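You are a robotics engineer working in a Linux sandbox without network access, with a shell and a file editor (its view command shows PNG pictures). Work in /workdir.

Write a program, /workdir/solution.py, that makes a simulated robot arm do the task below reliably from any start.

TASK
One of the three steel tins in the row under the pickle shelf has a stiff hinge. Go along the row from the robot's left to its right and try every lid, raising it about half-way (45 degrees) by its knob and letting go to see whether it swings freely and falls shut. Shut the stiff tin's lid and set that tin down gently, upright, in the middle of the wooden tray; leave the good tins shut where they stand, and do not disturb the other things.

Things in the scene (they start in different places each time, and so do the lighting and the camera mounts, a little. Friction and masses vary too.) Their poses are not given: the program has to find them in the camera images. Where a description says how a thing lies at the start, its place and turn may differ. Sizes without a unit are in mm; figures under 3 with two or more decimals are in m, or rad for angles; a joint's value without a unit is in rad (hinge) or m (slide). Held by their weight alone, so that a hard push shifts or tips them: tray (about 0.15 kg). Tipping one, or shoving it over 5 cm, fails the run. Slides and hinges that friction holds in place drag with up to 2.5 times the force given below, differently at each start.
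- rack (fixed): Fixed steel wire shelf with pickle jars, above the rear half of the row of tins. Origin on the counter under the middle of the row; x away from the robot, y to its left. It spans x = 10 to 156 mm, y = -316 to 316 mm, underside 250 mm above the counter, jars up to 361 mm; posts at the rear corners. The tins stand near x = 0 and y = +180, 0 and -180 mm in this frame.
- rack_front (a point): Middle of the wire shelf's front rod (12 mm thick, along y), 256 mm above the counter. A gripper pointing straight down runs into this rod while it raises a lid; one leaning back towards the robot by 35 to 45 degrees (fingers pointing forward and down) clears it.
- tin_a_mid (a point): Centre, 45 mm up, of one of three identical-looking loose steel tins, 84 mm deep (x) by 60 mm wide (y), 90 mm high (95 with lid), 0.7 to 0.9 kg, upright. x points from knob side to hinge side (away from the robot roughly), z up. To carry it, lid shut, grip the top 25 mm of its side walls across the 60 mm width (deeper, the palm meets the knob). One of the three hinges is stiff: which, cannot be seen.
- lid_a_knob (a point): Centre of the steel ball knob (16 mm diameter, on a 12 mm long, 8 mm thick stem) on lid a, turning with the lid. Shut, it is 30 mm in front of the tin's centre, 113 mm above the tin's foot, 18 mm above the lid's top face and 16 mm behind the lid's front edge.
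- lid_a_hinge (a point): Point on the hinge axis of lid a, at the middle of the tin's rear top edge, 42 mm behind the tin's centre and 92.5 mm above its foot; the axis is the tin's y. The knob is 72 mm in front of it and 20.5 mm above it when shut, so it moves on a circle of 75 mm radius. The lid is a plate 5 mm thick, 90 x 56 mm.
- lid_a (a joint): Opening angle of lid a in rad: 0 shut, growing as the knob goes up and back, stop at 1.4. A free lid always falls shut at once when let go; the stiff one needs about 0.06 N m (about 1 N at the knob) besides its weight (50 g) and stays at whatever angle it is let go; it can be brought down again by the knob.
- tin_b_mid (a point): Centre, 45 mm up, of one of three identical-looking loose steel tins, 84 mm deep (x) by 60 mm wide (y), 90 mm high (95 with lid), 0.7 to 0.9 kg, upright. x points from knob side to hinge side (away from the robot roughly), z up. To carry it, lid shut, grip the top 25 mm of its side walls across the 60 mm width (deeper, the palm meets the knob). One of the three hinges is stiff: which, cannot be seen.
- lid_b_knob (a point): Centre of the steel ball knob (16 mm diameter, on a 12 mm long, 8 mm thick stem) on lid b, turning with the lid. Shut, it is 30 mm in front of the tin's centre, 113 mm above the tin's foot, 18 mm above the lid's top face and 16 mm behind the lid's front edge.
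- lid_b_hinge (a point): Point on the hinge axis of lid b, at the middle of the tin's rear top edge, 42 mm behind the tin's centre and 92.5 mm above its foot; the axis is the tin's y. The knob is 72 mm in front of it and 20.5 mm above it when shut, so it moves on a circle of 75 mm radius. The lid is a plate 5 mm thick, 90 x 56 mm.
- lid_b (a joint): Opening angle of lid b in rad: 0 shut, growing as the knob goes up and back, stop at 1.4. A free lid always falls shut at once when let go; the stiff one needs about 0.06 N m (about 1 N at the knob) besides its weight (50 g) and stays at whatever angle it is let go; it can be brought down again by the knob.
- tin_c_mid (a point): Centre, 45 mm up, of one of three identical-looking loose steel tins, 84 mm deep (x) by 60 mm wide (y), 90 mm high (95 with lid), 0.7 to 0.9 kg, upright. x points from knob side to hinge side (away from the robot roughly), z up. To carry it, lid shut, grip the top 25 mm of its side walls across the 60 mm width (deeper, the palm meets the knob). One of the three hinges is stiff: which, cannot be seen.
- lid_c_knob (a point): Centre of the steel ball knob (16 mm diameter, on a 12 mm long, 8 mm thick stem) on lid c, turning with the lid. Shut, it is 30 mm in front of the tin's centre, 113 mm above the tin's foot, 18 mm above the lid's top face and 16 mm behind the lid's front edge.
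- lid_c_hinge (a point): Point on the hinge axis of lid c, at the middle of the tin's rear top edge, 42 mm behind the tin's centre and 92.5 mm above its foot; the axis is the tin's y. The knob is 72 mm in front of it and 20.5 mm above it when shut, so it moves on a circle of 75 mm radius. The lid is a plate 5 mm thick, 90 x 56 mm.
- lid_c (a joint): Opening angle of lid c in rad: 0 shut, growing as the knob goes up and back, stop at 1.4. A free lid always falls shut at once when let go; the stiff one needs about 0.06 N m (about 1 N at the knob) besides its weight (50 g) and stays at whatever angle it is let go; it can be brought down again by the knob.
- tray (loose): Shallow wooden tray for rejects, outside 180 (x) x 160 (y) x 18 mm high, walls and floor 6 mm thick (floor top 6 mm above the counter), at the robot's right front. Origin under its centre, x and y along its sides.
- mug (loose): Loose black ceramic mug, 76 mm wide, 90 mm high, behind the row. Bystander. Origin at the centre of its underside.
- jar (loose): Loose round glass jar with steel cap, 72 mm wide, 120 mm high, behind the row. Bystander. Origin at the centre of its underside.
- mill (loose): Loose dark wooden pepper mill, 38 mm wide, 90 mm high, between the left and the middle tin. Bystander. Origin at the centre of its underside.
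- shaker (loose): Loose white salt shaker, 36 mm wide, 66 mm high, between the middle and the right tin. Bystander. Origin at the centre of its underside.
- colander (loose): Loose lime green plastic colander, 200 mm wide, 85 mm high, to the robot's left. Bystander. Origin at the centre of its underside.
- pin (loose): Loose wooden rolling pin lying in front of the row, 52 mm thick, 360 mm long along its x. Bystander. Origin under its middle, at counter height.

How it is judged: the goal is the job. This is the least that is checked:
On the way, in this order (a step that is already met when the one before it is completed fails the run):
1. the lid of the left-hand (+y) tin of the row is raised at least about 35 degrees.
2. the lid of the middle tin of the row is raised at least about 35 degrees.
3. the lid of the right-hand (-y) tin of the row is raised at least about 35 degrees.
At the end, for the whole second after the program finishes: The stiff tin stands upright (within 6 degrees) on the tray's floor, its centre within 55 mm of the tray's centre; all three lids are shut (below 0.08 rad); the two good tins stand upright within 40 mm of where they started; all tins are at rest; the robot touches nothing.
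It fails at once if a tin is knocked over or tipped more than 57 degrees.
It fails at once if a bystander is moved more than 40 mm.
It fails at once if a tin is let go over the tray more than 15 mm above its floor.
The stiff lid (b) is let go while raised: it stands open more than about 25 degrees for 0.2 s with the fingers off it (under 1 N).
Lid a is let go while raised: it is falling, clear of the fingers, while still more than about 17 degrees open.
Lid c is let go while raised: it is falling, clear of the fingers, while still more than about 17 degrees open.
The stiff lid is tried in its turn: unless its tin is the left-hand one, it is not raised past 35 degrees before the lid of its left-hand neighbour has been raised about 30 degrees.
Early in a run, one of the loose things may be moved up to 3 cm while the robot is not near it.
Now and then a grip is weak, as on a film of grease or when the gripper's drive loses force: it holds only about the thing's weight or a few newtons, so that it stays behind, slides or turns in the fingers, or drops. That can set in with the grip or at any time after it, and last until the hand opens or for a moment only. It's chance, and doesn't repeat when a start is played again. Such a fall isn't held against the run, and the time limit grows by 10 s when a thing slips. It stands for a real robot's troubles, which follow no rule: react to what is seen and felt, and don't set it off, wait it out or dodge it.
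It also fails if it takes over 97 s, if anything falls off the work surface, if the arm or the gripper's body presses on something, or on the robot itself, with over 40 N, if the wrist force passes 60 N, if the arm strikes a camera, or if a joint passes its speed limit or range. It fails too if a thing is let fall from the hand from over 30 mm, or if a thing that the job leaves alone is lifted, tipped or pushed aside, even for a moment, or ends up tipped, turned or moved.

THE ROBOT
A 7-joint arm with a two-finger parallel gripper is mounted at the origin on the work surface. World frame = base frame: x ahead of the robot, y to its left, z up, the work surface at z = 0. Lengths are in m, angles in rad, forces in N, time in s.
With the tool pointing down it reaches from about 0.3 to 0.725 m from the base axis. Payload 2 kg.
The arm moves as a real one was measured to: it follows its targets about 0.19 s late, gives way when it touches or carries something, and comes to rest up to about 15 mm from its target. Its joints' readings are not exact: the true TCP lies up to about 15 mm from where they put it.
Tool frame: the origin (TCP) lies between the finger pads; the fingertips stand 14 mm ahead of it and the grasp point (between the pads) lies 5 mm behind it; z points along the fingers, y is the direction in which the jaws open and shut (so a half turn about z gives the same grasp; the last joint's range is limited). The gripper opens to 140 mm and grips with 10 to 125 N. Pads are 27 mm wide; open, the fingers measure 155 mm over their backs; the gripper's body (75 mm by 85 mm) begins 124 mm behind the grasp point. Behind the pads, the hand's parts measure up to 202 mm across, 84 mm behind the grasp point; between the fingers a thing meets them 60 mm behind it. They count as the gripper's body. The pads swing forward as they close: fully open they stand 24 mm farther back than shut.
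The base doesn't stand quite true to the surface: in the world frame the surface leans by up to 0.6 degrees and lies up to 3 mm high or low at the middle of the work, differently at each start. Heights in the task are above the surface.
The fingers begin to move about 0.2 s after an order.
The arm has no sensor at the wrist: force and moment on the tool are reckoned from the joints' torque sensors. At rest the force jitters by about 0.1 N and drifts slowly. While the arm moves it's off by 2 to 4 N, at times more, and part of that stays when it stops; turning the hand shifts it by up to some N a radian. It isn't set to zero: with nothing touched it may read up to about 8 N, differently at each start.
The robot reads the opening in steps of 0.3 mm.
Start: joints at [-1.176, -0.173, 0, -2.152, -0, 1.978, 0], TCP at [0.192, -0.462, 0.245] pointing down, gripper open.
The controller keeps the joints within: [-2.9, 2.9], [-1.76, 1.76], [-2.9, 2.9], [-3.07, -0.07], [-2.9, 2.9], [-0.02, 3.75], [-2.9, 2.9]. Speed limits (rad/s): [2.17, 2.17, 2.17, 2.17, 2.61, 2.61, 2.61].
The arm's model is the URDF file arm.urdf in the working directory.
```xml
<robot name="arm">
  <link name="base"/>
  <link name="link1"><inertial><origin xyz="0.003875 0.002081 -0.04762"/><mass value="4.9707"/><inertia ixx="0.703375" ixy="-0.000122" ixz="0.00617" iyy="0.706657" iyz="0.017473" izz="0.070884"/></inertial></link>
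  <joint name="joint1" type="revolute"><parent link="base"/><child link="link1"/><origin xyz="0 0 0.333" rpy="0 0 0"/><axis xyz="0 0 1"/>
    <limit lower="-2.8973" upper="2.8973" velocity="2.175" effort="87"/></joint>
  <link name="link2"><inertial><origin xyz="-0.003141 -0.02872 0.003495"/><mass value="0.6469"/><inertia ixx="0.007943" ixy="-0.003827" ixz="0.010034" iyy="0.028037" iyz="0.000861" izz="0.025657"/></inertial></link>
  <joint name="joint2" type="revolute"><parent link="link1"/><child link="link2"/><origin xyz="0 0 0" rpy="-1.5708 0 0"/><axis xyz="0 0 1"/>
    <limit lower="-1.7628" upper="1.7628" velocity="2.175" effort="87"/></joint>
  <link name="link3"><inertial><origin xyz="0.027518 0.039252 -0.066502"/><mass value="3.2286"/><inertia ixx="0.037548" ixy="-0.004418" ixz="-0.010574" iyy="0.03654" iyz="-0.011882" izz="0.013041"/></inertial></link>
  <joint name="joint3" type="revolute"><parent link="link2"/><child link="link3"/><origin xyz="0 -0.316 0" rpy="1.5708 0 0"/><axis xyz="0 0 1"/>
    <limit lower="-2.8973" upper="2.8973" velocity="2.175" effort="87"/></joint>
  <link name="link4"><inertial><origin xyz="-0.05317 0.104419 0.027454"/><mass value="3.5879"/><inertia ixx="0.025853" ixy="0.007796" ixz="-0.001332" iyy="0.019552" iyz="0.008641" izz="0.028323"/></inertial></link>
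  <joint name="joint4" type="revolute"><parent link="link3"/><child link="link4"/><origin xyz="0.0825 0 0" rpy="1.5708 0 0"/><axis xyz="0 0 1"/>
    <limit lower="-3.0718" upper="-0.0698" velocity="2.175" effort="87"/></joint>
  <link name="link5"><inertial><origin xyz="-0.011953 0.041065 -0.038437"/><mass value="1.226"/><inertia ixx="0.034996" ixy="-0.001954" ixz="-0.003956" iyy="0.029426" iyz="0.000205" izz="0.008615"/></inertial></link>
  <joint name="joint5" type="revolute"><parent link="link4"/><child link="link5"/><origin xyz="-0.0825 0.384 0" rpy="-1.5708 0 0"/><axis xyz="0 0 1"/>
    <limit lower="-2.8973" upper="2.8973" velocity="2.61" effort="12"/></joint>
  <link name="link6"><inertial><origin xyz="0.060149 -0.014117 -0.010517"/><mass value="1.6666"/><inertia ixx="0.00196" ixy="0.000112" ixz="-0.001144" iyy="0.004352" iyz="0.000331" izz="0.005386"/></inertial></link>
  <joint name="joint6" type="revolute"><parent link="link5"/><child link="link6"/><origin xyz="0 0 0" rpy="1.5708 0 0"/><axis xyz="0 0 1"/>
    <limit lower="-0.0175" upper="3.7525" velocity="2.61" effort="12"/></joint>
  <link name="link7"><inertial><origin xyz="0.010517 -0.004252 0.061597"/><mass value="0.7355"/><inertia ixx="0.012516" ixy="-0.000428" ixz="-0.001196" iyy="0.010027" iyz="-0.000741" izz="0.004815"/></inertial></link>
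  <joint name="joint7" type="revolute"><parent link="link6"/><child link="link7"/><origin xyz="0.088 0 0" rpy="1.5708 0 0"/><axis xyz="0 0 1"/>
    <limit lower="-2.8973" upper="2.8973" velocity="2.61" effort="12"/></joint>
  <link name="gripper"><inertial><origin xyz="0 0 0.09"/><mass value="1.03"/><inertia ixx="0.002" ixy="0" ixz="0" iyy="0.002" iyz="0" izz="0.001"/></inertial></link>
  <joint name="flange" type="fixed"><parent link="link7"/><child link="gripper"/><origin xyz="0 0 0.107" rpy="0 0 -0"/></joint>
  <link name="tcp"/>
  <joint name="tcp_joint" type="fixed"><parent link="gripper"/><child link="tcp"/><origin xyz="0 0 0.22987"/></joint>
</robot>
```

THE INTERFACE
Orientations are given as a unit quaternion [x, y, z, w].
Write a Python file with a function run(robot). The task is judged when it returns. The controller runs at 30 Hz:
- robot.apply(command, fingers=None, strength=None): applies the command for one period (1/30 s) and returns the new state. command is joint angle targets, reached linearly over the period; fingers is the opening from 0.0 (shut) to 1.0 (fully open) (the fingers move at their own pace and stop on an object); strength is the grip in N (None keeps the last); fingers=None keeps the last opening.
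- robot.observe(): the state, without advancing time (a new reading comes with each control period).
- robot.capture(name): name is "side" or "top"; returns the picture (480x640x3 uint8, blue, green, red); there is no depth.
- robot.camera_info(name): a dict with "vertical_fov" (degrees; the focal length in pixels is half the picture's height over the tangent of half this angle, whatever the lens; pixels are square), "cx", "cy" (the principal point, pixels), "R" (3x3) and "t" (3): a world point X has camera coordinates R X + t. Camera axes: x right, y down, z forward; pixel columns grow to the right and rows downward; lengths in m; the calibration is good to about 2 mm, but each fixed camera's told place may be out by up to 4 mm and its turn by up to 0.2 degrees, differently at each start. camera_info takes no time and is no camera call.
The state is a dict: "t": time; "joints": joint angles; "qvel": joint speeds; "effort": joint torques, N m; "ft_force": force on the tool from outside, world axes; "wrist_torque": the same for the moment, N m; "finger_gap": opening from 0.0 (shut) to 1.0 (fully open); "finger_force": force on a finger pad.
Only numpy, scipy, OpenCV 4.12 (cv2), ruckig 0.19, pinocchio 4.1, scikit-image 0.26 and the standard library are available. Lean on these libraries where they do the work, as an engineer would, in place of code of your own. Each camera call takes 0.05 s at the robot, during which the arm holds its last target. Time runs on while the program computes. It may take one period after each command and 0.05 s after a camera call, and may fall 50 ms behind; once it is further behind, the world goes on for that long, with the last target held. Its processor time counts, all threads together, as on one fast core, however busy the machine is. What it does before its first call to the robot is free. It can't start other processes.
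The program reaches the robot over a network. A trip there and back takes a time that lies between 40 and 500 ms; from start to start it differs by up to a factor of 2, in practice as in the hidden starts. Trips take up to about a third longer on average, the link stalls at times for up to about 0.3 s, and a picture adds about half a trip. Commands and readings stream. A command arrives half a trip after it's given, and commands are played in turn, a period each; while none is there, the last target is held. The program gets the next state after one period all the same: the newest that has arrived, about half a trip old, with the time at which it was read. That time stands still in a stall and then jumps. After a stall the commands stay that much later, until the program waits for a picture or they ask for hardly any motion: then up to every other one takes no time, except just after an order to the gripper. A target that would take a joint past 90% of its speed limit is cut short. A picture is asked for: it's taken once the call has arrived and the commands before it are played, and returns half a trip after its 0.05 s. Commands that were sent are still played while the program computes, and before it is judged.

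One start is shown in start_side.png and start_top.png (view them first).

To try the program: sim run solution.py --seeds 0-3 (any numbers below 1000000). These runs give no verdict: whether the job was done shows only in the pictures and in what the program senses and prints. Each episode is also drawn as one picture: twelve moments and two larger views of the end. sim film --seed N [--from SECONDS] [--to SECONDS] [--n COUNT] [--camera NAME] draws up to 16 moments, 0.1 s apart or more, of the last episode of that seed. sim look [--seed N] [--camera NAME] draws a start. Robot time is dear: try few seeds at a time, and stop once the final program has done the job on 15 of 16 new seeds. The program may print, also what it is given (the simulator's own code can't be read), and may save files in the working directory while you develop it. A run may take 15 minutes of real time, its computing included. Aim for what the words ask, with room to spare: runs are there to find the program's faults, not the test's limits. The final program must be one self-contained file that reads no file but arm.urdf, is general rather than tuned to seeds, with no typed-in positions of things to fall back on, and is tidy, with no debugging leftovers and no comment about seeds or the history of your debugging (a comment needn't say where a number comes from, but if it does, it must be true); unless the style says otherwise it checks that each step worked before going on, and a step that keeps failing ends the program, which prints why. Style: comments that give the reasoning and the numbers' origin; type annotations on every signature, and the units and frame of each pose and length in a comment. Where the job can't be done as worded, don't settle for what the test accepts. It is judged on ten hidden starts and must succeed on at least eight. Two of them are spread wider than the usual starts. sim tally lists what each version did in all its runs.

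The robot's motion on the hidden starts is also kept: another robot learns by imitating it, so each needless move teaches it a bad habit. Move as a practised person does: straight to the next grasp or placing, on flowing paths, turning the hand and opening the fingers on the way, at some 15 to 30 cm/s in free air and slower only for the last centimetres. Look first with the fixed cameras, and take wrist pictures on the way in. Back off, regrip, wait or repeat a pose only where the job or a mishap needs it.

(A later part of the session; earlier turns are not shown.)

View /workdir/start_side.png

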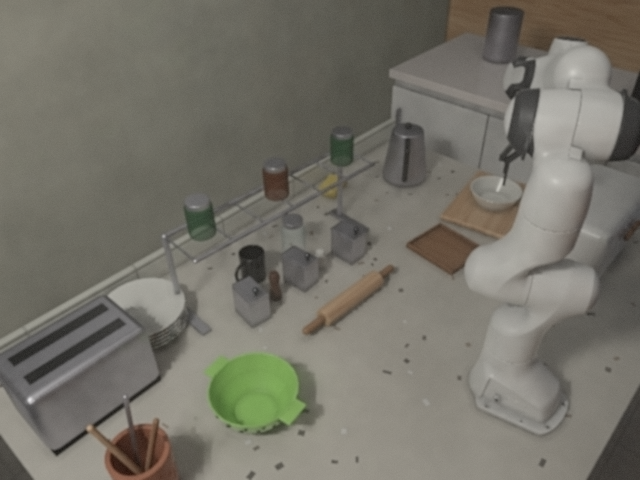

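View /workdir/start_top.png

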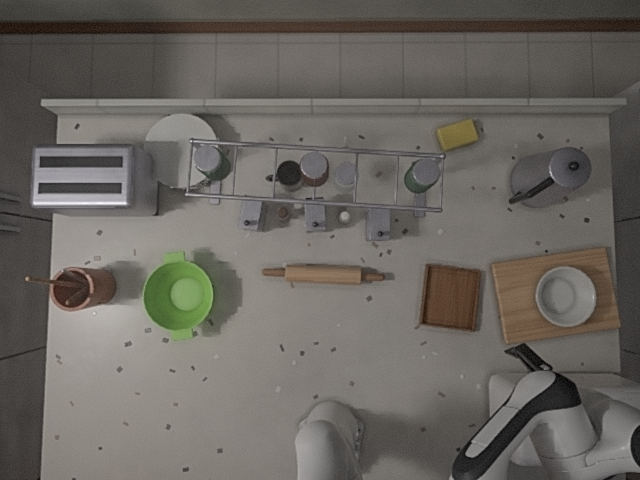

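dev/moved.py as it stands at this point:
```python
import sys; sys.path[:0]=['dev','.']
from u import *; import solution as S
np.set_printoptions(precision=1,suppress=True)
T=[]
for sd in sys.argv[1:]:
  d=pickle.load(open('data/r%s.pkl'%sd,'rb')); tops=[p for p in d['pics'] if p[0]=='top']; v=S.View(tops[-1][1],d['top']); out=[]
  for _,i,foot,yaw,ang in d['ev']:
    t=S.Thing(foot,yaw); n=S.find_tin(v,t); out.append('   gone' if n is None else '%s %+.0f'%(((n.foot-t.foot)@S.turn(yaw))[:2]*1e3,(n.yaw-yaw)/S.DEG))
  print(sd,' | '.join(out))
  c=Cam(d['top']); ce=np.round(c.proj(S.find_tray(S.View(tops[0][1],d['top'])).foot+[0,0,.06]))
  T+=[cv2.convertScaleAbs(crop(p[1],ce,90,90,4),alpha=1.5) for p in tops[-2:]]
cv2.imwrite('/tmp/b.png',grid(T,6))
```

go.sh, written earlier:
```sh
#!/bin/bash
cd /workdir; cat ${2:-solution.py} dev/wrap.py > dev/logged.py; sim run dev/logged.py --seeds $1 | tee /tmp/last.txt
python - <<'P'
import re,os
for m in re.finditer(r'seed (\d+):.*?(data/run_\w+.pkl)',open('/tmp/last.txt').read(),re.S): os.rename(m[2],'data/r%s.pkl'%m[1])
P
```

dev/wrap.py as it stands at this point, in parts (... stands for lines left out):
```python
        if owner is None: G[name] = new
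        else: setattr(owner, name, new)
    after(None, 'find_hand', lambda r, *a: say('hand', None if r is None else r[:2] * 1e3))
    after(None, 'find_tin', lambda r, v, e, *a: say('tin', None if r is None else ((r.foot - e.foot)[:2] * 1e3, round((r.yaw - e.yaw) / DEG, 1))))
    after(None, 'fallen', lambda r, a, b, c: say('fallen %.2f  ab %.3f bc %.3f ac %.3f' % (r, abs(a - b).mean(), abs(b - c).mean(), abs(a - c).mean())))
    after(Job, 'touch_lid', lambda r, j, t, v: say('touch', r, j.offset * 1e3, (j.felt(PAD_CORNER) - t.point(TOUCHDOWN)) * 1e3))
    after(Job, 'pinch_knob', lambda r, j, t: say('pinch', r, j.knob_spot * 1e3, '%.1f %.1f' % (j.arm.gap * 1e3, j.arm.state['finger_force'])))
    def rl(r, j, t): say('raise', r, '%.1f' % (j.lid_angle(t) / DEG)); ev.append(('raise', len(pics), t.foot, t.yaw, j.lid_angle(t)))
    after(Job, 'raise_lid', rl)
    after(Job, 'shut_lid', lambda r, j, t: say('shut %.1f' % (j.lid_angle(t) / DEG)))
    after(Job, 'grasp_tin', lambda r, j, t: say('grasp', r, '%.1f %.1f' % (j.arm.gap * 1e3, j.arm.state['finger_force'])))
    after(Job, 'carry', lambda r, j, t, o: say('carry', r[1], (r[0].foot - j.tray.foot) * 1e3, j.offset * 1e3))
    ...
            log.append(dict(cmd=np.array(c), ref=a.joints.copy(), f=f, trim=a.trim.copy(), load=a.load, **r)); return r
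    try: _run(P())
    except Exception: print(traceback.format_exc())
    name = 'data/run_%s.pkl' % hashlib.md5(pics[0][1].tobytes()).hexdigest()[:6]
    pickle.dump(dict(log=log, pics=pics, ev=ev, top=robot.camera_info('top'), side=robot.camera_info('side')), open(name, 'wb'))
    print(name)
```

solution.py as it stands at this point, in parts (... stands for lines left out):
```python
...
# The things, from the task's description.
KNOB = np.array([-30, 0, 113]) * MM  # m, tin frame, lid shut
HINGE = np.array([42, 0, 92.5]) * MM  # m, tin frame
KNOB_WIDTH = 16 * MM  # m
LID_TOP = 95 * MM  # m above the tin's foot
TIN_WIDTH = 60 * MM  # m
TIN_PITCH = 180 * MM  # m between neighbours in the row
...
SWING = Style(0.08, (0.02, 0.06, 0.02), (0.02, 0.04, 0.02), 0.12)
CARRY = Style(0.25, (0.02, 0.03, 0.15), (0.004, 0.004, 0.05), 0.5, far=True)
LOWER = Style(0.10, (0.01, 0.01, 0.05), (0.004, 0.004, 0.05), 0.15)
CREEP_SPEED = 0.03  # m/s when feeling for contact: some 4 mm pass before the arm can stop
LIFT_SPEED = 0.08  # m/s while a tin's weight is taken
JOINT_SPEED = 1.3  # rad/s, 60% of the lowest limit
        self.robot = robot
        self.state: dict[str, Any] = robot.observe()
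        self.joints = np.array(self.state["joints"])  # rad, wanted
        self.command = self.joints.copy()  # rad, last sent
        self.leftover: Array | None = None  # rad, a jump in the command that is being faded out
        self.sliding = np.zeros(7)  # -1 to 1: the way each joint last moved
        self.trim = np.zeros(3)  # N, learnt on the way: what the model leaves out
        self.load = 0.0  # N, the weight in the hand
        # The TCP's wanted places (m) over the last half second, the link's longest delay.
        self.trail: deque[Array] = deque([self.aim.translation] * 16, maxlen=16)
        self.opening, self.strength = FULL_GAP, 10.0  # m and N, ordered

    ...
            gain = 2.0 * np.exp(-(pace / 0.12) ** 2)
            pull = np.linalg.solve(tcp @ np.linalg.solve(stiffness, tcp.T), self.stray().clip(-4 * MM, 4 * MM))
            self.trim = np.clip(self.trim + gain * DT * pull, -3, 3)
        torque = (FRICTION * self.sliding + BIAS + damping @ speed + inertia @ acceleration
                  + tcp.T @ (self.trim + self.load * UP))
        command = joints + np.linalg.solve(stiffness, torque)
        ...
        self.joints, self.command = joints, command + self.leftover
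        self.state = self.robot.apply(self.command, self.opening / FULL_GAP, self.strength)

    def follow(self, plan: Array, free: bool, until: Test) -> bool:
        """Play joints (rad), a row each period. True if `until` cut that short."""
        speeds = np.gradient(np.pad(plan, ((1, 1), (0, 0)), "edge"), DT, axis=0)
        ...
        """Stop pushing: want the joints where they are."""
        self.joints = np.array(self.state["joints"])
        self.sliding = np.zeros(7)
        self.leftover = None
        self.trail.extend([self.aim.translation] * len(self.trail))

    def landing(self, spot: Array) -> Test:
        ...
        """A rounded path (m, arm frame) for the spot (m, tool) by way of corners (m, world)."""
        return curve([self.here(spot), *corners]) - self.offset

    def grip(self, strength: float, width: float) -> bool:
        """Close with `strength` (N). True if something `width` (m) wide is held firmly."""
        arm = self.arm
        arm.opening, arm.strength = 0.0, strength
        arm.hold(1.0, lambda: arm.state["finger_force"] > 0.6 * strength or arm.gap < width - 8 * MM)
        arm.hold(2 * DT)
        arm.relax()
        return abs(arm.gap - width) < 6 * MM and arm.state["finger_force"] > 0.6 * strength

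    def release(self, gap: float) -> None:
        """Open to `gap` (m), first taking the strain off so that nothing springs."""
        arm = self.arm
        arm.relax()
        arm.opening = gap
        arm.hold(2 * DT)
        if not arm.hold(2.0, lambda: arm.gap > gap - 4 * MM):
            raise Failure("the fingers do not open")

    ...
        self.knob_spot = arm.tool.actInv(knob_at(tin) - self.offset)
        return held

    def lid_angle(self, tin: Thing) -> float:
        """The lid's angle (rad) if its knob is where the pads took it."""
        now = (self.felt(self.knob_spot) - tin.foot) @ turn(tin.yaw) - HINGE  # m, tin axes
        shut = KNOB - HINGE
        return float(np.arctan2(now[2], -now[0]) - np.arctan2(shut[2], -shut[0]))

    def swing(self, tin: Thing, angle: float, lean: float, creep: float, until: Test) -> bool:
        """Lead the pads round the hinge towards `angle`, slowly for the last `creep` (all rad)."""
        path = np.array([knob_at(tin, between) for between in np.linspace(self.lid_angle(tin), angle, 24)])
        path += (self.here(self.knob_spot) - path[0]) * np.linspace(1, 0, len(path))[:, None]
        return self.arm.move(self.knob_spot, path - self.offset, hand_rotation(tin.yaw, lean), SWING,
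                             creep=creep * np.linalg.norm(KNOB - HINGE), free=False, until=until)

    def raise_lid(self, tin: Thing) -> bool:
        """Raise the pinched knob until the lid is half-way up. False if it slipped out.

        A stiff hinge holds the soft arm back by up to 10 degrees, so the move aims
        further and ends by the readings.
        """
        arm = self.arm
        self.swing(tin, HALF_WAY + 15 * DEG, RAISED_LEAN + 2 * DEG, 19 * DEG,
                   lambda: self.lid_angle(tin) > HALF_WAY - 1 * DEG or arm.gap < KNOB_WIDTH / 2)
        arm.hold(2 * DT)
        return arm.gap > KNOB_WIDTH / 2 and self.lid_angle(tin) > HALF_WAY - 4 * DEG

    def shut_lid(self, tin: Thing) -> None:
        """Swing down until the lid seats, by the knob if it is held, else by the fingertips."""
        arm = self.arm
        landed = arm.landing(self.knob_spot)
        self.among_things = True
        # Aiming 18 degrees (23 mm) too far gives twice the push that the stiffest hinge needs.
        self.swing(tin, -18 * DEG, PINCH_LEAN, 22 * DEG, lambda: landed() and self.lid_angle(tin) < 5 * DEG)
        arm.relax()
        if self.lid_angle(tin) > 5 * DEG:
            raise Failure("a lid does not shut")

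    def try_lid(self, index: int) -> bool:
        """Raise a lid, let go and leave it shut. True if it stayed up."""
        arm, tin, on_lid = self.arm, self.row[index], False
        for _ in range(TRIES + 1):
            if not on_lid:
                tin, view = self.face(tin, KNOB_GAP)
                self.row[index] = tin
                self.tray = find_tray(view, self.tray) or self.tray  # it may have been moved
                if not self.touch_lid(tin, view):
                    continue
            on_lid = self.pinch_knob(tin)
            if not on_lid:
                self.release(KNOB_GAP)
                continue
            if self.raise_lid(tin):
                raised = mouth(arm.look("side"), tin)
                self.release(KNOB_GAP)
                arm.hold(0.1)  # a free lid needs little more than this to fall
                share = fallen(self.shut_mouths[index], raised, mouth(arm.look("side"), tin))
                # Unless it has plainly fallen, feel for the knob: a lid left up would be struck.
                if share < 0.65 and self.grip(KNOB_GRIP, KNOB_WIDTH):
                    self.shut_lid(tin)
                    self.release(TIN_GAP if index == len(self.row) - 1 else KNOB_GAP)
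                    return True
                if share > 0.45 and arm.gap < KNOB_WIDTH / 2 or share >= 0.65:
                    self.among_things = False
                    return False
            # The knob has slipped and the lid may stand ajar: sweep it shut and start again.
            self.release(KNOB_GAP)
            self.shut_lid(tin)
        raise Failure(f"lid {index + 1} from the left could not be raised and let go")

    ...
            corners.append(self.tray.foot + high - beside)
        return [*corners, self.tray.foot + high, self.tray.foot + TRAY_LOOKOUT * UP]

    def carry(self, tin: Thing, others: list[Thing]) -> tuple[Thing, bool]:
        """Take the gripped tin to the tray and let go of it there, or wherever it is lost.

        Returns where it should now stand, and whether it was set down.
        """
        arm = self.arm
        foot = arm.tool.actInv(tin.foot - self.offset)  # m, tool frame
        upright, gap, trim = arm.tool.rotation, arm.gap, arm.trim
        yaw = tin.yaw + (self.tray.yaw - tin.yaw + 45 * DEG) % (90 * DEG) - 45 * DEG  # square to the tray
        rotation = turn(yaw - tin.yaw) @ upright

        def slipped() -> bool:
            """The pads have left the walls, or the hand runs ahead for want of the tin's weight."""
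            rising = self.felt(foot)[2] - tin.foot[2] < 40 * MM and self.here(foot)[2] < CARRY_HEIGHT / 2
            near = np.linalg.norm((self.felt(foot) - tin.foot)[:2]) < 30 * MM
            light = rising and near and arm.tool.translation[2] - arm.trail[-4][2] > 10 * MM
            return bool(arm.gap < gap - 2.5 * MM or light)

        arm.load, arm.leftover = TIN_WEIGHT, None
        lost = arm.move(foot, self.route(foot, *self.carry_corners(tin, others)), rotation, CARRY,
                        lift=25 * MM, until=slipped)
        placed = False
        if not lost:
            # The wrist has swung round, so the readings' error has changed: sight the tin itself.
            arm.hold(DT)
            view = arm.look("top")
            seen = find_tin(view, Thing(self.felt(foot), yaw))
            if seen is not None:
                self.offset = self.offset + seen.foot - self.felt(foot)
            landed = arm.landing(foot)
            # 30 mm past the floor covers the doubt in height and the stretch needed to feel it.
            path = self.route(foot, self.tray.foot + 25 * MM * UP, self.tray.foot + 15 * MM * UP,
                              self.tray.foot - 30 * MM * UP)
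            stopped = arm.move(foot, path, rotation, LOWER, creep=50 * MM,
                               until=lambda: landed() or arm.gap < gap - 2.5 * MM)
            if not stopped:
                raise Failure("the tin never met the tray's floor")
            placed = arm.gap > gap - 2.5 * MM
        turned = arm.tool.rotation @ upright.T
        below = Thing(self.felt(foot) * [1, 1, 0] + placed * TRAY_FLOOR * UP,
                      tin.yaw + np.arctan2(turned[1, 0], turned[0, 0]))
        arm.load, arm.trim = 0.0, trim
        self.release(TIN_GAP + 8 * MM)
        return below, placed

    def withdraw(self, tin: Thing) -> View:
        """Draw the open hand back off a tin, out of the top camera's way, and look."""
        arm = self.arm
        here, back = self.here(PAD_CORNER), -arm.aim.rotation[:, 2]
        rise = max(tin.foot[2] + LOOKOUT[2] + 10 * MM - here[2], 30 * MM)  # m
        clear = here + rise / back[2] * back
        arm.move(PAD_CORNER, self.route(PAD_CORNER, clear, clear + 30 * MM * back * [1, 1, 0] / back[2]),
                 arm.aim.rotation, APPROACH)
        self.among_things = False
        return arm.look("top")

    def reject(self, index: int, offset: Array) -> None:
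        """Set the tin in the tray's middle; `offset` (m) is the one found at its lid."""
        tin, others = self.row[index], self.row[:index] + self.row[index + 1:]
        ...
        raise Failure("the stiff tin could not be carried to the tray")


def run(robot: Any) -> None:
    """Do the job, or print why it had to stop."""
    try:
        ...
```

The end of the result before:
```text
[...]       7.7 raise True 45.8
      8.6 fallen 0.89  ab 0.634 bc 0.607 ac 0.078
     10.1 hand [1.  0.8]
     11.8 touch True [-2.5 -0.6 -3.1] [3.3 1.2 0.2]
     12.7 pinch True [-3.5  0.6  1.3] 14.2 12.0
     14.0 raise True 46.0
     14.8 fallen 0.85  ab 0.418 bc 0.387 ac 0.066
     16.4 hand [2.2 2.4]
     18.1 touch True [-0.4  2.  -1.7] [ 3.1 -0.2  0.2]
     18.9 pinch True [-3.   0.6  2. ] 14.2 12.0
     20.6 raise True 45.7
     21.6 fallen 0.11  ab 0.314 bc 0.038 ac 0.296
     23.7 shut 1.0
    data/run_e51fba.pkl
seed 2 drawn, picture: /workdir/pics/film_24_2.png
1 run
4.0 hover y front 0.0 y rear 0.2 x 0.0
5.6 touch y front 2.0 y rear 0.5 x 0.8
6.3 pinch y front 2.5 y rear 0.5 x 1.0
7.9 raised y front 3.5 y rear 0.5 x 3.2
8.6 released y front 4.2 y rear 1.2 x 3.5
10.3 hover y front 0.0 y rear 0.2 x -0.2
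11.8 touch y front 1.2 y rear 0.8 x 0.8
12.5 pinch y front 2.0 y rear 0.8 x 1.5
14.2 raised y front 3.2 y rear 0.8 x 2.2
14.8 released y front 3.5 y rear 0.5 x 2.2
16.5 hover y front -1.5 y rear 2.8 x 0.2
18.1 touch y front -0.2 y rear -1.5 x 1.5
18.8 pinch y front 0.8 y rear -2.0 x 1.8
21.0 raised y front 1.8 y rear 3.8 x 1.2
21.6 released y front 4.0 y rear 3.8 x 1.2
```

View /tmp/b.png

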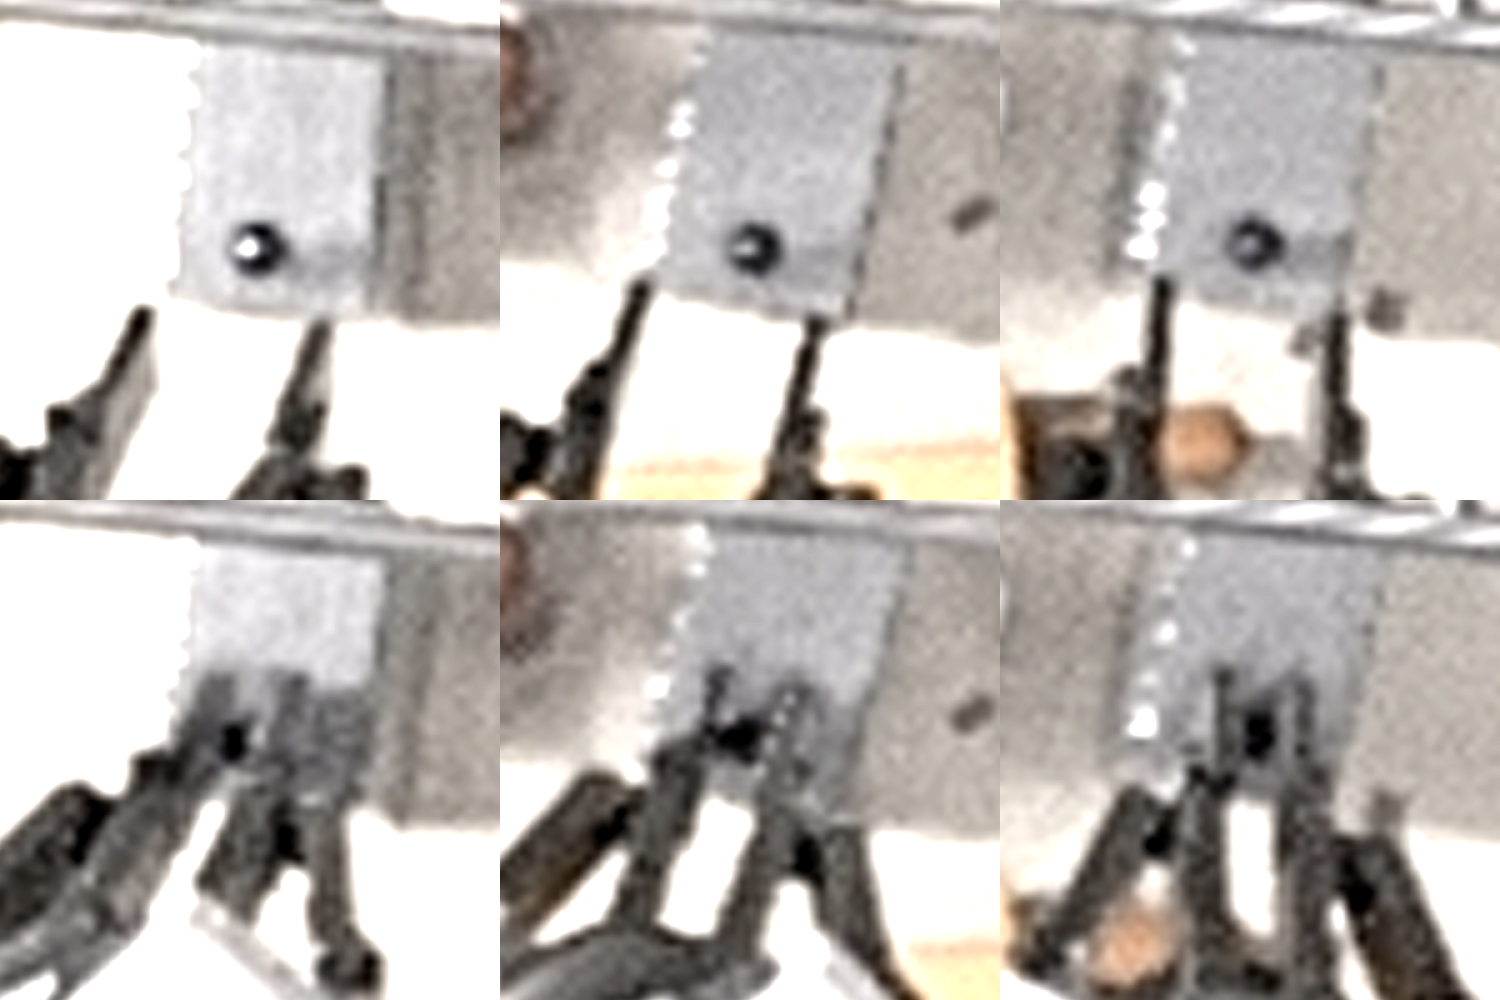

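```bash
cd /workdir; python - <<'E'
s=open('solution.py').read()
def rep(a,b):
    global s
    assert s.count(a)==1,(s.count(a),a); s=s.replace(a,b)
def between(a,b,new):
    global s
    i=s.index(a); j=s.index(b,i); s=s[:i]+new+s[j:]
rep('''        self.command = self.joints.copy()  # rad, last sent
        self.leftover: Array | None = None  # rad, a jump in the command that is being faded out
''','')
rep('''        self.load = 0.0  # N, the weight in the hand
''','''        self.load = 0.0  # N, the weight in the hand
        self.borne = 0.0  # N, as much of it as is allowed for so far
''')
between("        torque = (FRICTION","    def follow",'''        self.borne += np.clip(self.load - self.borne, -2.0, 1.5)  # a tin's weight takes 0.2 s
        torque = (FRICTION * self.sliding + BIAS + damping @ speed + inertia @ acceleration
                  + tcp.T @ (self.trim + self.borne * UP))
        self.joints = joints
        command = joints + np.linalg.solve(stiffness, torque)
        self.state = self.robot.apply(command, self.opening / FULL_GAP, self.strength)

''')
rep("        self.leftover = None\n","")
rep("CREEP_SPEED = 0.03  # m/s when feeling for contact: some 4 mm pass","CREEP_SPEED = 0.025  # m/s when feeling for contact: some 3 mm pass")
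between("    def grip(self","    def release",'''    def grip(self, strength: float, width: float) -> bool:
        """Close with `strength` (N). True if something `width` (m) wide is held firmly."""
        arm = self.arm
        for _ in range(TRIES):
            arm.opening, arm.strength = 0.0, strength
            arm.hold(1.0, lambda: arm.gap < width - MM)  # the pads give, so a grip reads 2 mm narrow
            arm.hold(3 * DT)
            arm.relax()
            if abs(arm.gap - width) > 6 * MM:
                return False
            if arm.state["finger_force"] > 0.6 * strength:
                return True
            self.release(width + 14 * MM)  # it is there but the grip is feeble: take it afresh
        return False

''')
between("    def lid_angle","    def try_lid",'''    def lid_angle(self, tin: Thing) -> float:
        """The lid's angle (rad) by the height of the pinched knob, which a sliding tin leaves true."""
        height = self.felt(self.knob_spot)[2] - tin.point(HINGE)[2]  # m over the hinge
        sines = np.array([height, (KNOB - HINGE)[2]]) / KNOB_RADIUS
        now, shut = np.arcsin(sines.clip(-1, 1))
        return float(now - shut)

    def dragged(self, tin: Thing) -> Thing:
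        """The tin where its pinched knob now puts it: a stiff hinge drags it a few millimetres."""
        shift = self.felt(self.knob_spot) - knob_at(tin, self.lid_angle(tin))
        return Thing(tin.foot + shift * [1, 1, 0], tin.yaw)

    def arc(self, tin: Thing, angle: float) -> Array:
        """The knob's way (m, world) from where the pads are to the lid's `angle` (rad)."""
        path = np.array([knob_at(tin, between) for between in np.linspace(self.lid_angle(tin), angle, 24)])
        return path + (self.here(self.knob_spot) - path[0]) * np.linspace(1, 0, len(path))[:, None]

    def raise_lid(self, tin: Thing) -> bool:
        """Raise the pinched knob until the lid is half-way up. False if it slipped out.

        A stiff hinge holds the soft arm back by a centimetre, so the path runs on past
        half-way and the readings end the move. It runs on upwards rather than round, and
        keeps just outside the circle, as a push towards the hinge would slide the tin.
        """
        arm = self.arm
        path = self.arc(tin, HALF_WAY)
        outwards = (path - tin.point(HINGE)) / KNOB_RADIUS
        path += 1.5 * MM * outwards * np.linspace(0, 1, len(path))[:, None]
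        path = np.vstack([path, path[-1] + turn(tin.yaw) @ [12 * MM, 0, 19 * MM]])
        arm.move(self.knob_spot, path - self.offset, hand_rotation(tin.yaw, RAISED_LEAN), SWING,
                 creep=27 * MM, free=False,
                 until=lambda: self.lid_angle(tin) > HALF_WAY - 2 * DEG or arm.gap < KNOB_WIDTH / 2)
        arm.hold(2 * DT)
        return arm.gap > KNOB_WIDTH / 2 and self.lid_angle(tin) > HALF_WAY - 4 * DEG

    def shut_lid(self, tin: Thing, slack: float = 5 * DEG) -> None:
        """Swing down until the lid seats, within `slack` (rad) of where it should.

        It is led by the knob if that is held, and else pushed by the fingertips.
        """
        arm = self.arm
        landed = arm.landing(self.knob_spot)
        self.among_things = True
        # Aiming 14 degrees (18 mm) beyond the slack gives twice the push of the stiffest hinge.
        beyond = slack + 14 * DEG
        arm.move(self.knob_spot, self.arc(tin, -beyond) - self.offset, hand_rotation(tin.yaw, PINCH_LEAN),
                 SWING, creep=(beyond - 2 * DEG) * KNOB_RADIUS, free=False,
                 until=lambda: landed() and self.lid_angle(tin) < 4 * DEG)
        arm.hold(DT)
        arm.relax()
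        if self.lid_angle(tin) > slack:
            raise Failure("a lid does not shut")

''')
rep("KNOB_WIDTH = 16 * MM  # m\n","KNOB_RADIUS = float(np.linalg.norm(KNOB - HINGE))  # m, of the circle it moves on\nKNOB_WIDTH = 16 * MM  # m\n")
between("            if self.raise_lid(tin):","            # The knob has slipped",'''            if self.raise_lid(tin):
                raised = mouth(arm.look("side"), tin)
                self.release(KNOB_GAP)
                arm.hold(0.1)  # a free lid needs little more than this to fall
                share = fallen(self.shut_mouths[index], raised, mouth(arm.look("side"), tin))
                # Unless it has plainly fallen, feel for the knob: a lid left up would be struck.
                if share < 0.65 and self.grip(KNOB_GRIP, KNOB_WIDTH):
                    tin = self.dragged(tin)
                    self.shut_lid(tin)
                    self.row[index] = self.dragged(tin)
                    self.release(TIN_GAP if index == len(self.row) - 1 else KNOB_GAP)
                    return True
                if share > 0.45:
                    self.among_things = False
                    return False
''')
between("    def carry(self","    def withdraw",'''    def carry(self, tin: Thing, others: list[Thing]) -> tuple[Thing, bool]:
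        """Take the gripped tin to the tray and let go of it there, or set it down if it slips.

        Returns where it should now stand, and whether it got there held by its walls.
        """
        arm = self.arm
        foot = arm.tool.actInv(tin.foot - self.offset)  # m, tool frame
        upright, gap, trim = arm.tool.rotation, arm.gap, arm.trim
        yaw = tin.yaw + (self.tray.yaw - tin.yaw + 45 * DEG) % (90 * DEG) - 45 * DEG  # square to the tray
        rotation = turn(yaw - tin.yaw) @ upright

        def off_walls() -> bool:
            """The lid, the next thing that the pads could hold, is 4 mm narrower than the tin."""
            return arm.gap < gap - 2.5 * MM

        def left_behind() -> bool:
            """At lift-off, the hand runs a centimetre ahead for want of half the tin's weight."""
            lifting = np.linalg.norm(self.felt(foot) - tin.foot) < 45 * MM
            return bool(lifting and arm.tool.translation[2] - arm.trail[-4][2] > 10 * MM)

        arm.load = TIN_WEIGHT
        if arm.move(foot, self.route(foot, *self.carry_corners(tin, others)), rotation, CARRY,
                    lift=25 * MM, until=lambda: off_walls() or left_behind()):
            arm.hold(0.25)  # to come to a stop, and see if the fingers close on nothing
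            floor = self.felt(foot) * [1, 1, 0]
        else:
            # The wrist has swung round, so the readings' error has changed: sight the tin itself.
            arm.hold(DT)
            seen = find_tin(arm.look("top"), Thing(self.felt(foot), yaw))
            if seen is not None:
                self.offset = self.offset + seen.foot - self.felt(foot)
            floor = self.tray.foot
        if arm.gap > KNOB_WIDTH / 2:
            self.set_down(foot, floor, arm.aim.rotation)
        intact = not off_walls()
        turned = arm.tool.rotation @ upright.T
        arm.load, arm.trim = 0.0, trim
        self.release(TIN_GAP + 8 * MM)
        return Thing(floor, tin.yaw + np.arctan2(turned[1, 0], turned[0, 0])), intact

    def set_down(self, foot: Array, floor: Array, rotation: Array) -> None:
        """Lower the tin's `foot` (m, tool) until it is felt to land at about `floor` (m, world)."""
        arm = self.arm
        landed = arm.landing(foot)
        above = floor + 0.5 * max(self.here(foot)[2] - floor[2], 0.0) * UP
        # 30 mm past the floor covers the doubt in height and the stretch needed to feel it.
        if not arm.move(foot, self.route(foot, above, floor - 30 * MM * UP), rotation, LOWER, creep=46 * MM,
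                        until=lambda: landed() or arm.gap < KNOB_WIDTH / 2):
            raise Failure("the tin was lowered but never felt to land")

''')
between("    def reject(self","def run(robot",'''    def sweep_lid(self, tin: Thing) -> None:
        """Push a lid shut from above, in case the pads plucked it open as they slid off."""
        arm = self.arm
        arm.opening = KNOB_GAP
        over_edge = tin.point(np.array([-50, 0, 210]) * MM)  # clears the lid's edge at any angle
        arm.move(self.knob_spot, self.route(self.knob_spot, over_edge, knob_at(tin, 50 * DEG)),
                 hand_rotation(tin.yaw, RAISED_LEAN), TRANSIT)
        self.shut_lid(tin, slack=15 * DEG)  # the tin may stand on the tray's rim

    def reject(self, index: int, offset: Array) -> None:
        """Set the tin in the tray's middle; `offset` (m) is the one found at its lid."""
        tin, others = self.row[index], self.row[:index] + self.row[index + 1:]
        self.offset = offset
        at_hand = index == len(self.row) - 1  # the open fingers are still at its knob
        for _ in range(TRIES + 1):
            if not at_hand:
                tin = self.face(tin, TIN_GAP)[0]
            at_hand = False
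            if not self.grasp_tin(tin):
                self.release(TIN_GAP)
                continue
            expected, intact = self.carry(tin, others)
            view = self.withdraw(expected)
            if intact:
                seen = find_tin(view, expected)
            elif np.linalg.norm(expected.foot - tin.foot) < 20 * MM:
                seen = tin  # it stayed behind; if its lid is ajar, the knob would misplace it
            else:
                seen = find_tin(view, expected, reach=90 * MM, span=60)
                seen = seen and self.face(seen, KNOB_GAP)[0]
            if seen is None:
                raise Failure("the tin that was carried is not seen upright")
            tin = seen
            centred = np.linalg.norm((tin.foot - self.tray.foot)[:2]) < 30 * MM
            if not intact:
                self.sweep_lid(tin)
                if centred:
                    self.withdraw(tin)
            if centred:
                return
        raise Failure("the stiff tin could not be carried to the tray")


''')
open('solution.py','w').write(s)
w=open('dev/wrap.py').read()
w=w.replace("lambda r, j, t: say('shut","lambda r, j, t, **k: say('shut").replace("lambda r, v, e, *a: say('tin'","lambda r, v, e, *a, **k: say('tin'")
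w=w.replace("say('raise', r, '%.1f' % (j.lid_angle(t) / DEG))","say('raise', r, '%.1f' % (j.lid_angle(t) / DEG), (j.dragged(t).foot - t.foot)[:2] * 1e3)")
w=w.replace("    name = 'data","""    prev = None
    for l in log:
        held = l['f'] == 0 and l['finger_gap'] > 0.05
        if prev and held and prev['f'] == 0 and prev['finger_force'] > 9 and l['finger_force'] < 0.7 * prev['finger_force']: print('FORCE DROP', l['t'], prev['finger_force'], l['finger_force'])
        prev = l
    name = 'data""",1)
open('dev/wrap.py','w').write(w)
E
dev/go.sh 4-9; python dev/moved.py 4 5 6 7 8 9
```

```text
seed 4: ran (31.5 s, 0.12 s of it while the program computed)
  peaks (forces smoothed over 0.04 s; joint_speed as a share of its limit): {'wrist_N': 8.63, 'joint_speed': 0.5}
  printed:
      0.3 row [[622.0, 248.0, -11], [611.0, 71.0, -8], [588.0, -105.0, -6]] tray [ 460. -278.] 6
      4.0 tin (array([ 0. , -0.1]), 0.0)
      4.0 hand [-11.3  -3.7]
      5.5 touch True [-10.7  -2.6  -5.8] [ 0.1 -0.   0. ]
      6.2 pinch True [-3.3  0.9  1.5] 14.2 12.0
      7.7 raise True 44.3 [-1.1 -1.3]
      8.7 fallen 0.68  ab 0.171 bc 0.120 ac 0.057
     10.2 tin (array([0.1, 0.4]), 1.0)
     10.2 hand [0.2 1.5]
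     11.6 touch True [-10.4  -1.1  -6.5] [-0.2  0.1  0. ]
     12.1 pinch True [-3.2 -0.3  2.3] 14.2 12.0
     13.4 raise True 44.0 [-1.5 -0.9]
     14.3 fallen 0.83  ab 0.262 bc 0.224 ac 0.045
     16.0 tin (array([ 0. , -0.5]), 0.0)
     16.0 hand [-0.9  5.5]
     17.2 touch True [-11.2   4.2  -8.5] [-0.1  0.3  0. ]
     17.7 pinch True [-3.8 -0.3  1.5] 14.2 12.2
     19.5 raise True 45.2 [-1.1  0.5]
     20.3 fallen 0.12  ab 0.237 bc 0.033 ac 0.244
     22.2 shut 0.5
     24.3 grasp True 57.8 75.6
     26.7 tin (array([10.4,  4.9]), -4.0)
     28.8 carry True [0. 0. 0.] [-0.8  9.1 -8.5]
     30.2 tin (array([5.4, 1.9]), np.float64(-1.0))
    The stiff tin is shut and stands in the tray.
    data/run_6d0f7c.pkl
seed 5: ran (35.55 s, 0.09 s of it while the program computed)
  peaks (forces smoothed over 0.04 s; joint_speed as a share of its limit): {'wrist_N': 9.11, 'joint_speed': 0.5}
  printed:
      0.3 row [[599.0, 274.0, -7], [591.0, 101.0, -8], [589.0, -79.0, 3]] tray [ 420. -250.] 18
      4.1 tin (array([-0. ,  0.4]), 1.0)
      4.1 hand [-10.9  -2.9]
      5.5 touch True [-10.4  -1.8  -5.6] [ 0.  -0.1  0. ]
      6.0 pinch True [-3.2  0.3  1.3] 14.2 11.9
      7.7 raise True 44.5 [ 1.2 -2.3]
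      8.4 fallen 0.07  ab 0.361 bc 0.027 ac 0.380
     10.3 shut 0.1
     12.4 tin (array([0.1, 1.9]), 3.0)
     12.4 hand [1.7 1.1]
     13.8 touch True [-8.8 -0.8 -3.4] [0. 0. 0.]
     14.3 pinch True [-3.2  0.   2.2] 14.2 12.0
     15.7 raise True 44.3 [-1.8 -3.2]
     16.4 fallen 0.88  ab 0.405 bc 0.391 ac 0.052
     18.5 tin (array([ 0.3, -0.6]), -1.0)
     18.5 hand [-2.5  8.1]
     19.9 touch True [-11.4   7.3  -3.1] [0.  0.2 0. ]
     20.4 pinch True [-4.  -0.4  1.4] 14.2 12.1
     21.7 raise True 44.1 [-1.9 -1. ]
     22.4 fallen 0.82  ab 0.424 bc 0.381 ac 0.083
     24.9 tin (array([ 1.3, -0.1]), -4.0)
     24.9 hand [-0.7  0.3]
     26.8 grasp True 57.8 75.2
     30.6 tin (array([ 7. , 11.3]), -3.0)
     32.8 carry True [0. 0. 0.] [-4.   9.8 -5.6]
     34.2 tin (array([6.5, 2.1]), np.float64(1.0))
    The stiff tin is shut and stands in the tray.
    data/run_804385.pkl
seed 6: ran (33.13 s, 0.11 s of it while the program computed)
  peaks (forces smoothed over 0.04 s; joint_speed as a share of its limit): {'wrist_N': 8.25, 'joint_speed': 0.49}
  printed:
      0.3 row [[593.0, 237.0, 2], [584.0, 52.0, -4], [570.0, -119.0, 3]] tray [ 448. -334.] 18
      4.0 tin (array([0. , 0.3]), 0.0)
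      4.0 hand [-9.3 -5.3]
      5.4 touch True [-9.  -4.1 -6.5] [ 0.1 -0.1  0. ]
      5.9 pinch True [-3.3  0.   1.2] 14.2 11.9
      7.3 raise True 44.0 [-0.6 -1.5]
      8.2 fallen 0.66  ab 0.242 bc 0.178 ac 0.092
      9.9 tin (array([ 0.4, -0.4]), 0.0)
      9.9 hand [1.  1.9]
     11.3 touch True [-8.  -2.3 -6.2] [-0.1  0.1  0. ]
     11.8 pinch True [-3.2  0.1  2.2] 14.2 12.0
     13.3 raise True 44.2 [-1.5 -1.3]
     14.2 fallen 0.67  ab 0.154 bc 0.129 ac 0.064
     16.3 tin (array([ 0., -0.]), 0.0)
     16.3 hand [1.1 9.3]
     17.8 touch True [-6.9  7.  -6.7] [-0.2  0.3  0. ]
     18.5 pinch True [-4.1 -1.6  1. ] 14.2 12.0
     20.4 raise True 44.9 [0.  1.3]
     21.5 fallen 0.13  ab 0.143 bc 0.020 ac 0.139
     23.5 shut 0.9
     25.6 grasp True 58.1 74.9
     28.2 tin (array([14.1,  2.9]), -4.0)
     30.3 carry True [0. 0. 0.] [ 7.2 10.  -6.7]
     31.8 tin (array([1.7, 3. ]), np.float64(2.0))
    The stiff tin is shut and stands in the tray.
    data/run_3d7473.pkl
seed 7: ran (34.83 s, 0.11 s of it while the program computed)
  peaks (forces smoothed over 0.04 s; joint_speed as a share of its limit): {'wrist_N': 9.2, 'joint_speed': 0.5}
  printed:
      0.3 row [[592.0, 285.0, -2], [590.0, 98.0, -8], [572.0, -80.0, 2]] tray [ 428. -242.] -6
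      4.0 tin (array([ 0. , -0.1]), 0.0)
      4.0 hand [-11.6  -5.8]
      5.3 touch True [-10.8  -4.   -8. ] [-0.  -0.2  0. ]
      5.8 pinch True [-3.4  0.1  1.4] 14.2 11.9
      7.2 raise True 43.9 [-1.  -1.8]
      8.0 fallen 0.85  ab 0.415 bc 0.363 ac 0.065
      9.6 tin (array([0.1, 0.8]), 1.0)
      9.6 hand [1.  1.3]
     11.0 touch True [-10.   -2.9  -5.9] [0. 0. 0.]
     11.8 pinch True [-3.1 -0.1  2.3] 14.2 11.9
     13.5 raise True 44.7 [-1.1 -1.4]
     14.4 fallen 0.11  ab 0.246 bc 0.033 ac 0.254
     16.4 shut 0.6
     18.9 tin (array([-0.4,  0. ]), 1.0)
     18.9 hand [-0.2  7.5]
     20.3 touch True [-10.3   4.7  -5.3] [0.1 0.1 0. ]
     20.8 pinch True [-3.7 -0.8  1.4] 14.2 12.0
     22.1 raise True 44.4 [-2.3 -1.5]
     23.0 fallen 0.75  ab 0.202 bc 0.170 ac 0.057
     24.9 tin (array([ 3., -1.]), -4.0)
     24.9 hand [-0.6  0.7]
     26.8 grasp True 57.8 75.9
     30.0 tin (array([ 6.9, 10.9]), 5.0)
     32.1 carry True [0. 0. 0.] [-3.8  8.7 -5.9]
     33.5 tin (array([ 4.8, -0.1]), np.float64(3.0))
    The stiff tin is shut and stands in the tray.
    data/run_7efac4.pkl
seed 8: ran (31.72 s, 0.15 s of it while the program computed)
  peaks (forces smoothed over 0.04 s; joint_speed as a share of its limit): {'wrist_N': 9.76, 'joint_speed': 0.5}
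  printed:
      0.3 row [[566.0, 287.0, 2], [564.0, 108.0, 1], [576.0, -77.0, -2]] tray [ 432. -362.] 0
      4.3 tin (array([ 0. , -0.1]), 0.0)
      4.3 hand [-6.7 -5.3]
      5.7 touch True [-6.5 -4.7 -3.5] [ 0.1 -0.1  0. ]
      6.2 pinch True [-3.3  0.1  1.2] 14.2 11.9
      7.6 raise True 43.8 [-0.6 -1.4]
      8.4 fallen 0.85  ab 0.361 bc 0.314 ac 0.054
     10.0 tin (array([0. , 0.3]), 0.0)
     10.0 hand [0.8 1.4]
     11.4 touch True [-5.7 -3.2 -3.7] [-0.1  0.   0. ]
     11.9 pinch True [-3.1 -0.2  2. ] 14.2 12.0
     13.2 raise True 44.0 [-1.4 -1.2]
     14.1 fallen 0.87  ab 0.318 bc 0.279 ac 0.043
     15.8 tin (array([0. , 0.3]), 0.0)
     15.8 hand [-1.3  6.4]
     17.1 touch True [-6.9  3.1 -5. ] [0.1 0.3 0. ]
     17.6 pinch True [-3.6 -0.7  1.5] 14.2 12.1
     19.4 raise True 44.8 [-0.8  0.7]
     20.2 fallen 0.10  ab 0.211 bc 0.024 ac 0.229
     22.1 shut 0.1
     24.2 grasp True 57.8 75.8
     27.0 tin (array([12.9,  4.2]), 1.0)
     29.0 carry True [0. 0. 0.] [ 6.   7.3 -5. ]
     30.4 tin (array([2.5, 3.9]), np.float64(2.0))
    The stiff tin is shut and stands in the tray.
    data/run_fe6b2d.pkl
seed 9: ran (33.68 s, 0.1 s of it while the program computed)
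  peaks (forces smoothed over 0.04 s; joint_speed as a share of its limit): {'wrist_N': 8.96, 'joint_speed': 0.5}
  printed:
      0.3 row [[602.0, 240.0, 9], [601.0, 55.0, -2], [610.0, -120.0, 8]] tray [ 508. -282.] -6
      3.8 tin (array([0., 0.]), 0.0)
      3.8 hand [-4.4 -1.9]
      5.3 touch True [-4.1 -1.5 -2.7] [0.2 0.  0. ]
      5.8 pinch True [-3.3 -0.3  1.1] 14.2 11.8
      7.2 raise True 43.8 [-0.7 -1. ]
      7.9 fallen 0.82  ab 0.251 bc 0.234 ac 0.050
      9.5 tin (array([ 0. , -0.1]), 0.0)
      9.5 hand [0.9 2.9]
     10.8 touch True [-3.2  1.5 -3. ] [-0.   0.1  0. ]
     11.3 pinch True [-3.6  0.4  2.2] 14.2 11.9
     13.0 raise True 45.0 [-0.9 -1.4]
     13.8 fallen 0.14  ab 0.320 bc 0.057 ac 0.340
     15.7 shut 0.5
     18.3 tin (array([ 0.1, -0.2]), -1.0)
     18.3 hand [0.1 9.5]
     19.6 touch True [-3.1 10.9 -3.7] [-0.1  0.1  0. ]
     20.1 pinch True [-3.8 -0.8  1.6] 14.2 12.1
     21.4 raise True 44.3 [-1.4  0.5]
     22.2 fallen 0.83  ab 0.192 bc 0.199 ac 0.042
     24.1 tin (array([ 4. , -0.9]), -4.0)
     24.1 hand [-1.4  1. ]
     26.0 grasp True 57.8 74.7
     29.1 tin None
     31.0 carry True [0. 0. 0.] [-4.6  2.5 -3. ]
     32.4 tin (array([ 9.2, 11.6]), np.float64(1.0))
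    The stiff tin is shut and stands in the tray.
    data/run_71a87a.pkl
seed 4 drawn, picture: /workdir/pics/film_30_4.png
seed 5 drawn, picture: /workdir/pics/film_30_5.png
seed 6 drawn, picture: /workdir/pics/film_30_6.png
seed 7 drawn, picture: /workdir/pics/film_30_7.png
seed 8 drawn, picture: /workdir/pics/film_30_8.png
seed 9 drawn, picture: /workdir/pics/film_30_9.png
6 run
4 [1.1 1.1] -3 | [0.6 0.1] -2 |    gone
5    gone | [0.2 0.5] -7 | [0.9 3.8] +1
6 [1.  1.2] -3 | [0.8 0.6] -2 |    gone
7 [1.5 1.7] -3 |    gone | [1.4 1.7] -2
8 [0.8 0.9] -2 | [0.4 0.4] -2 |    gone
9 [0.7 0.9] -2 |    gone | [-0.2  2.7] +2
```

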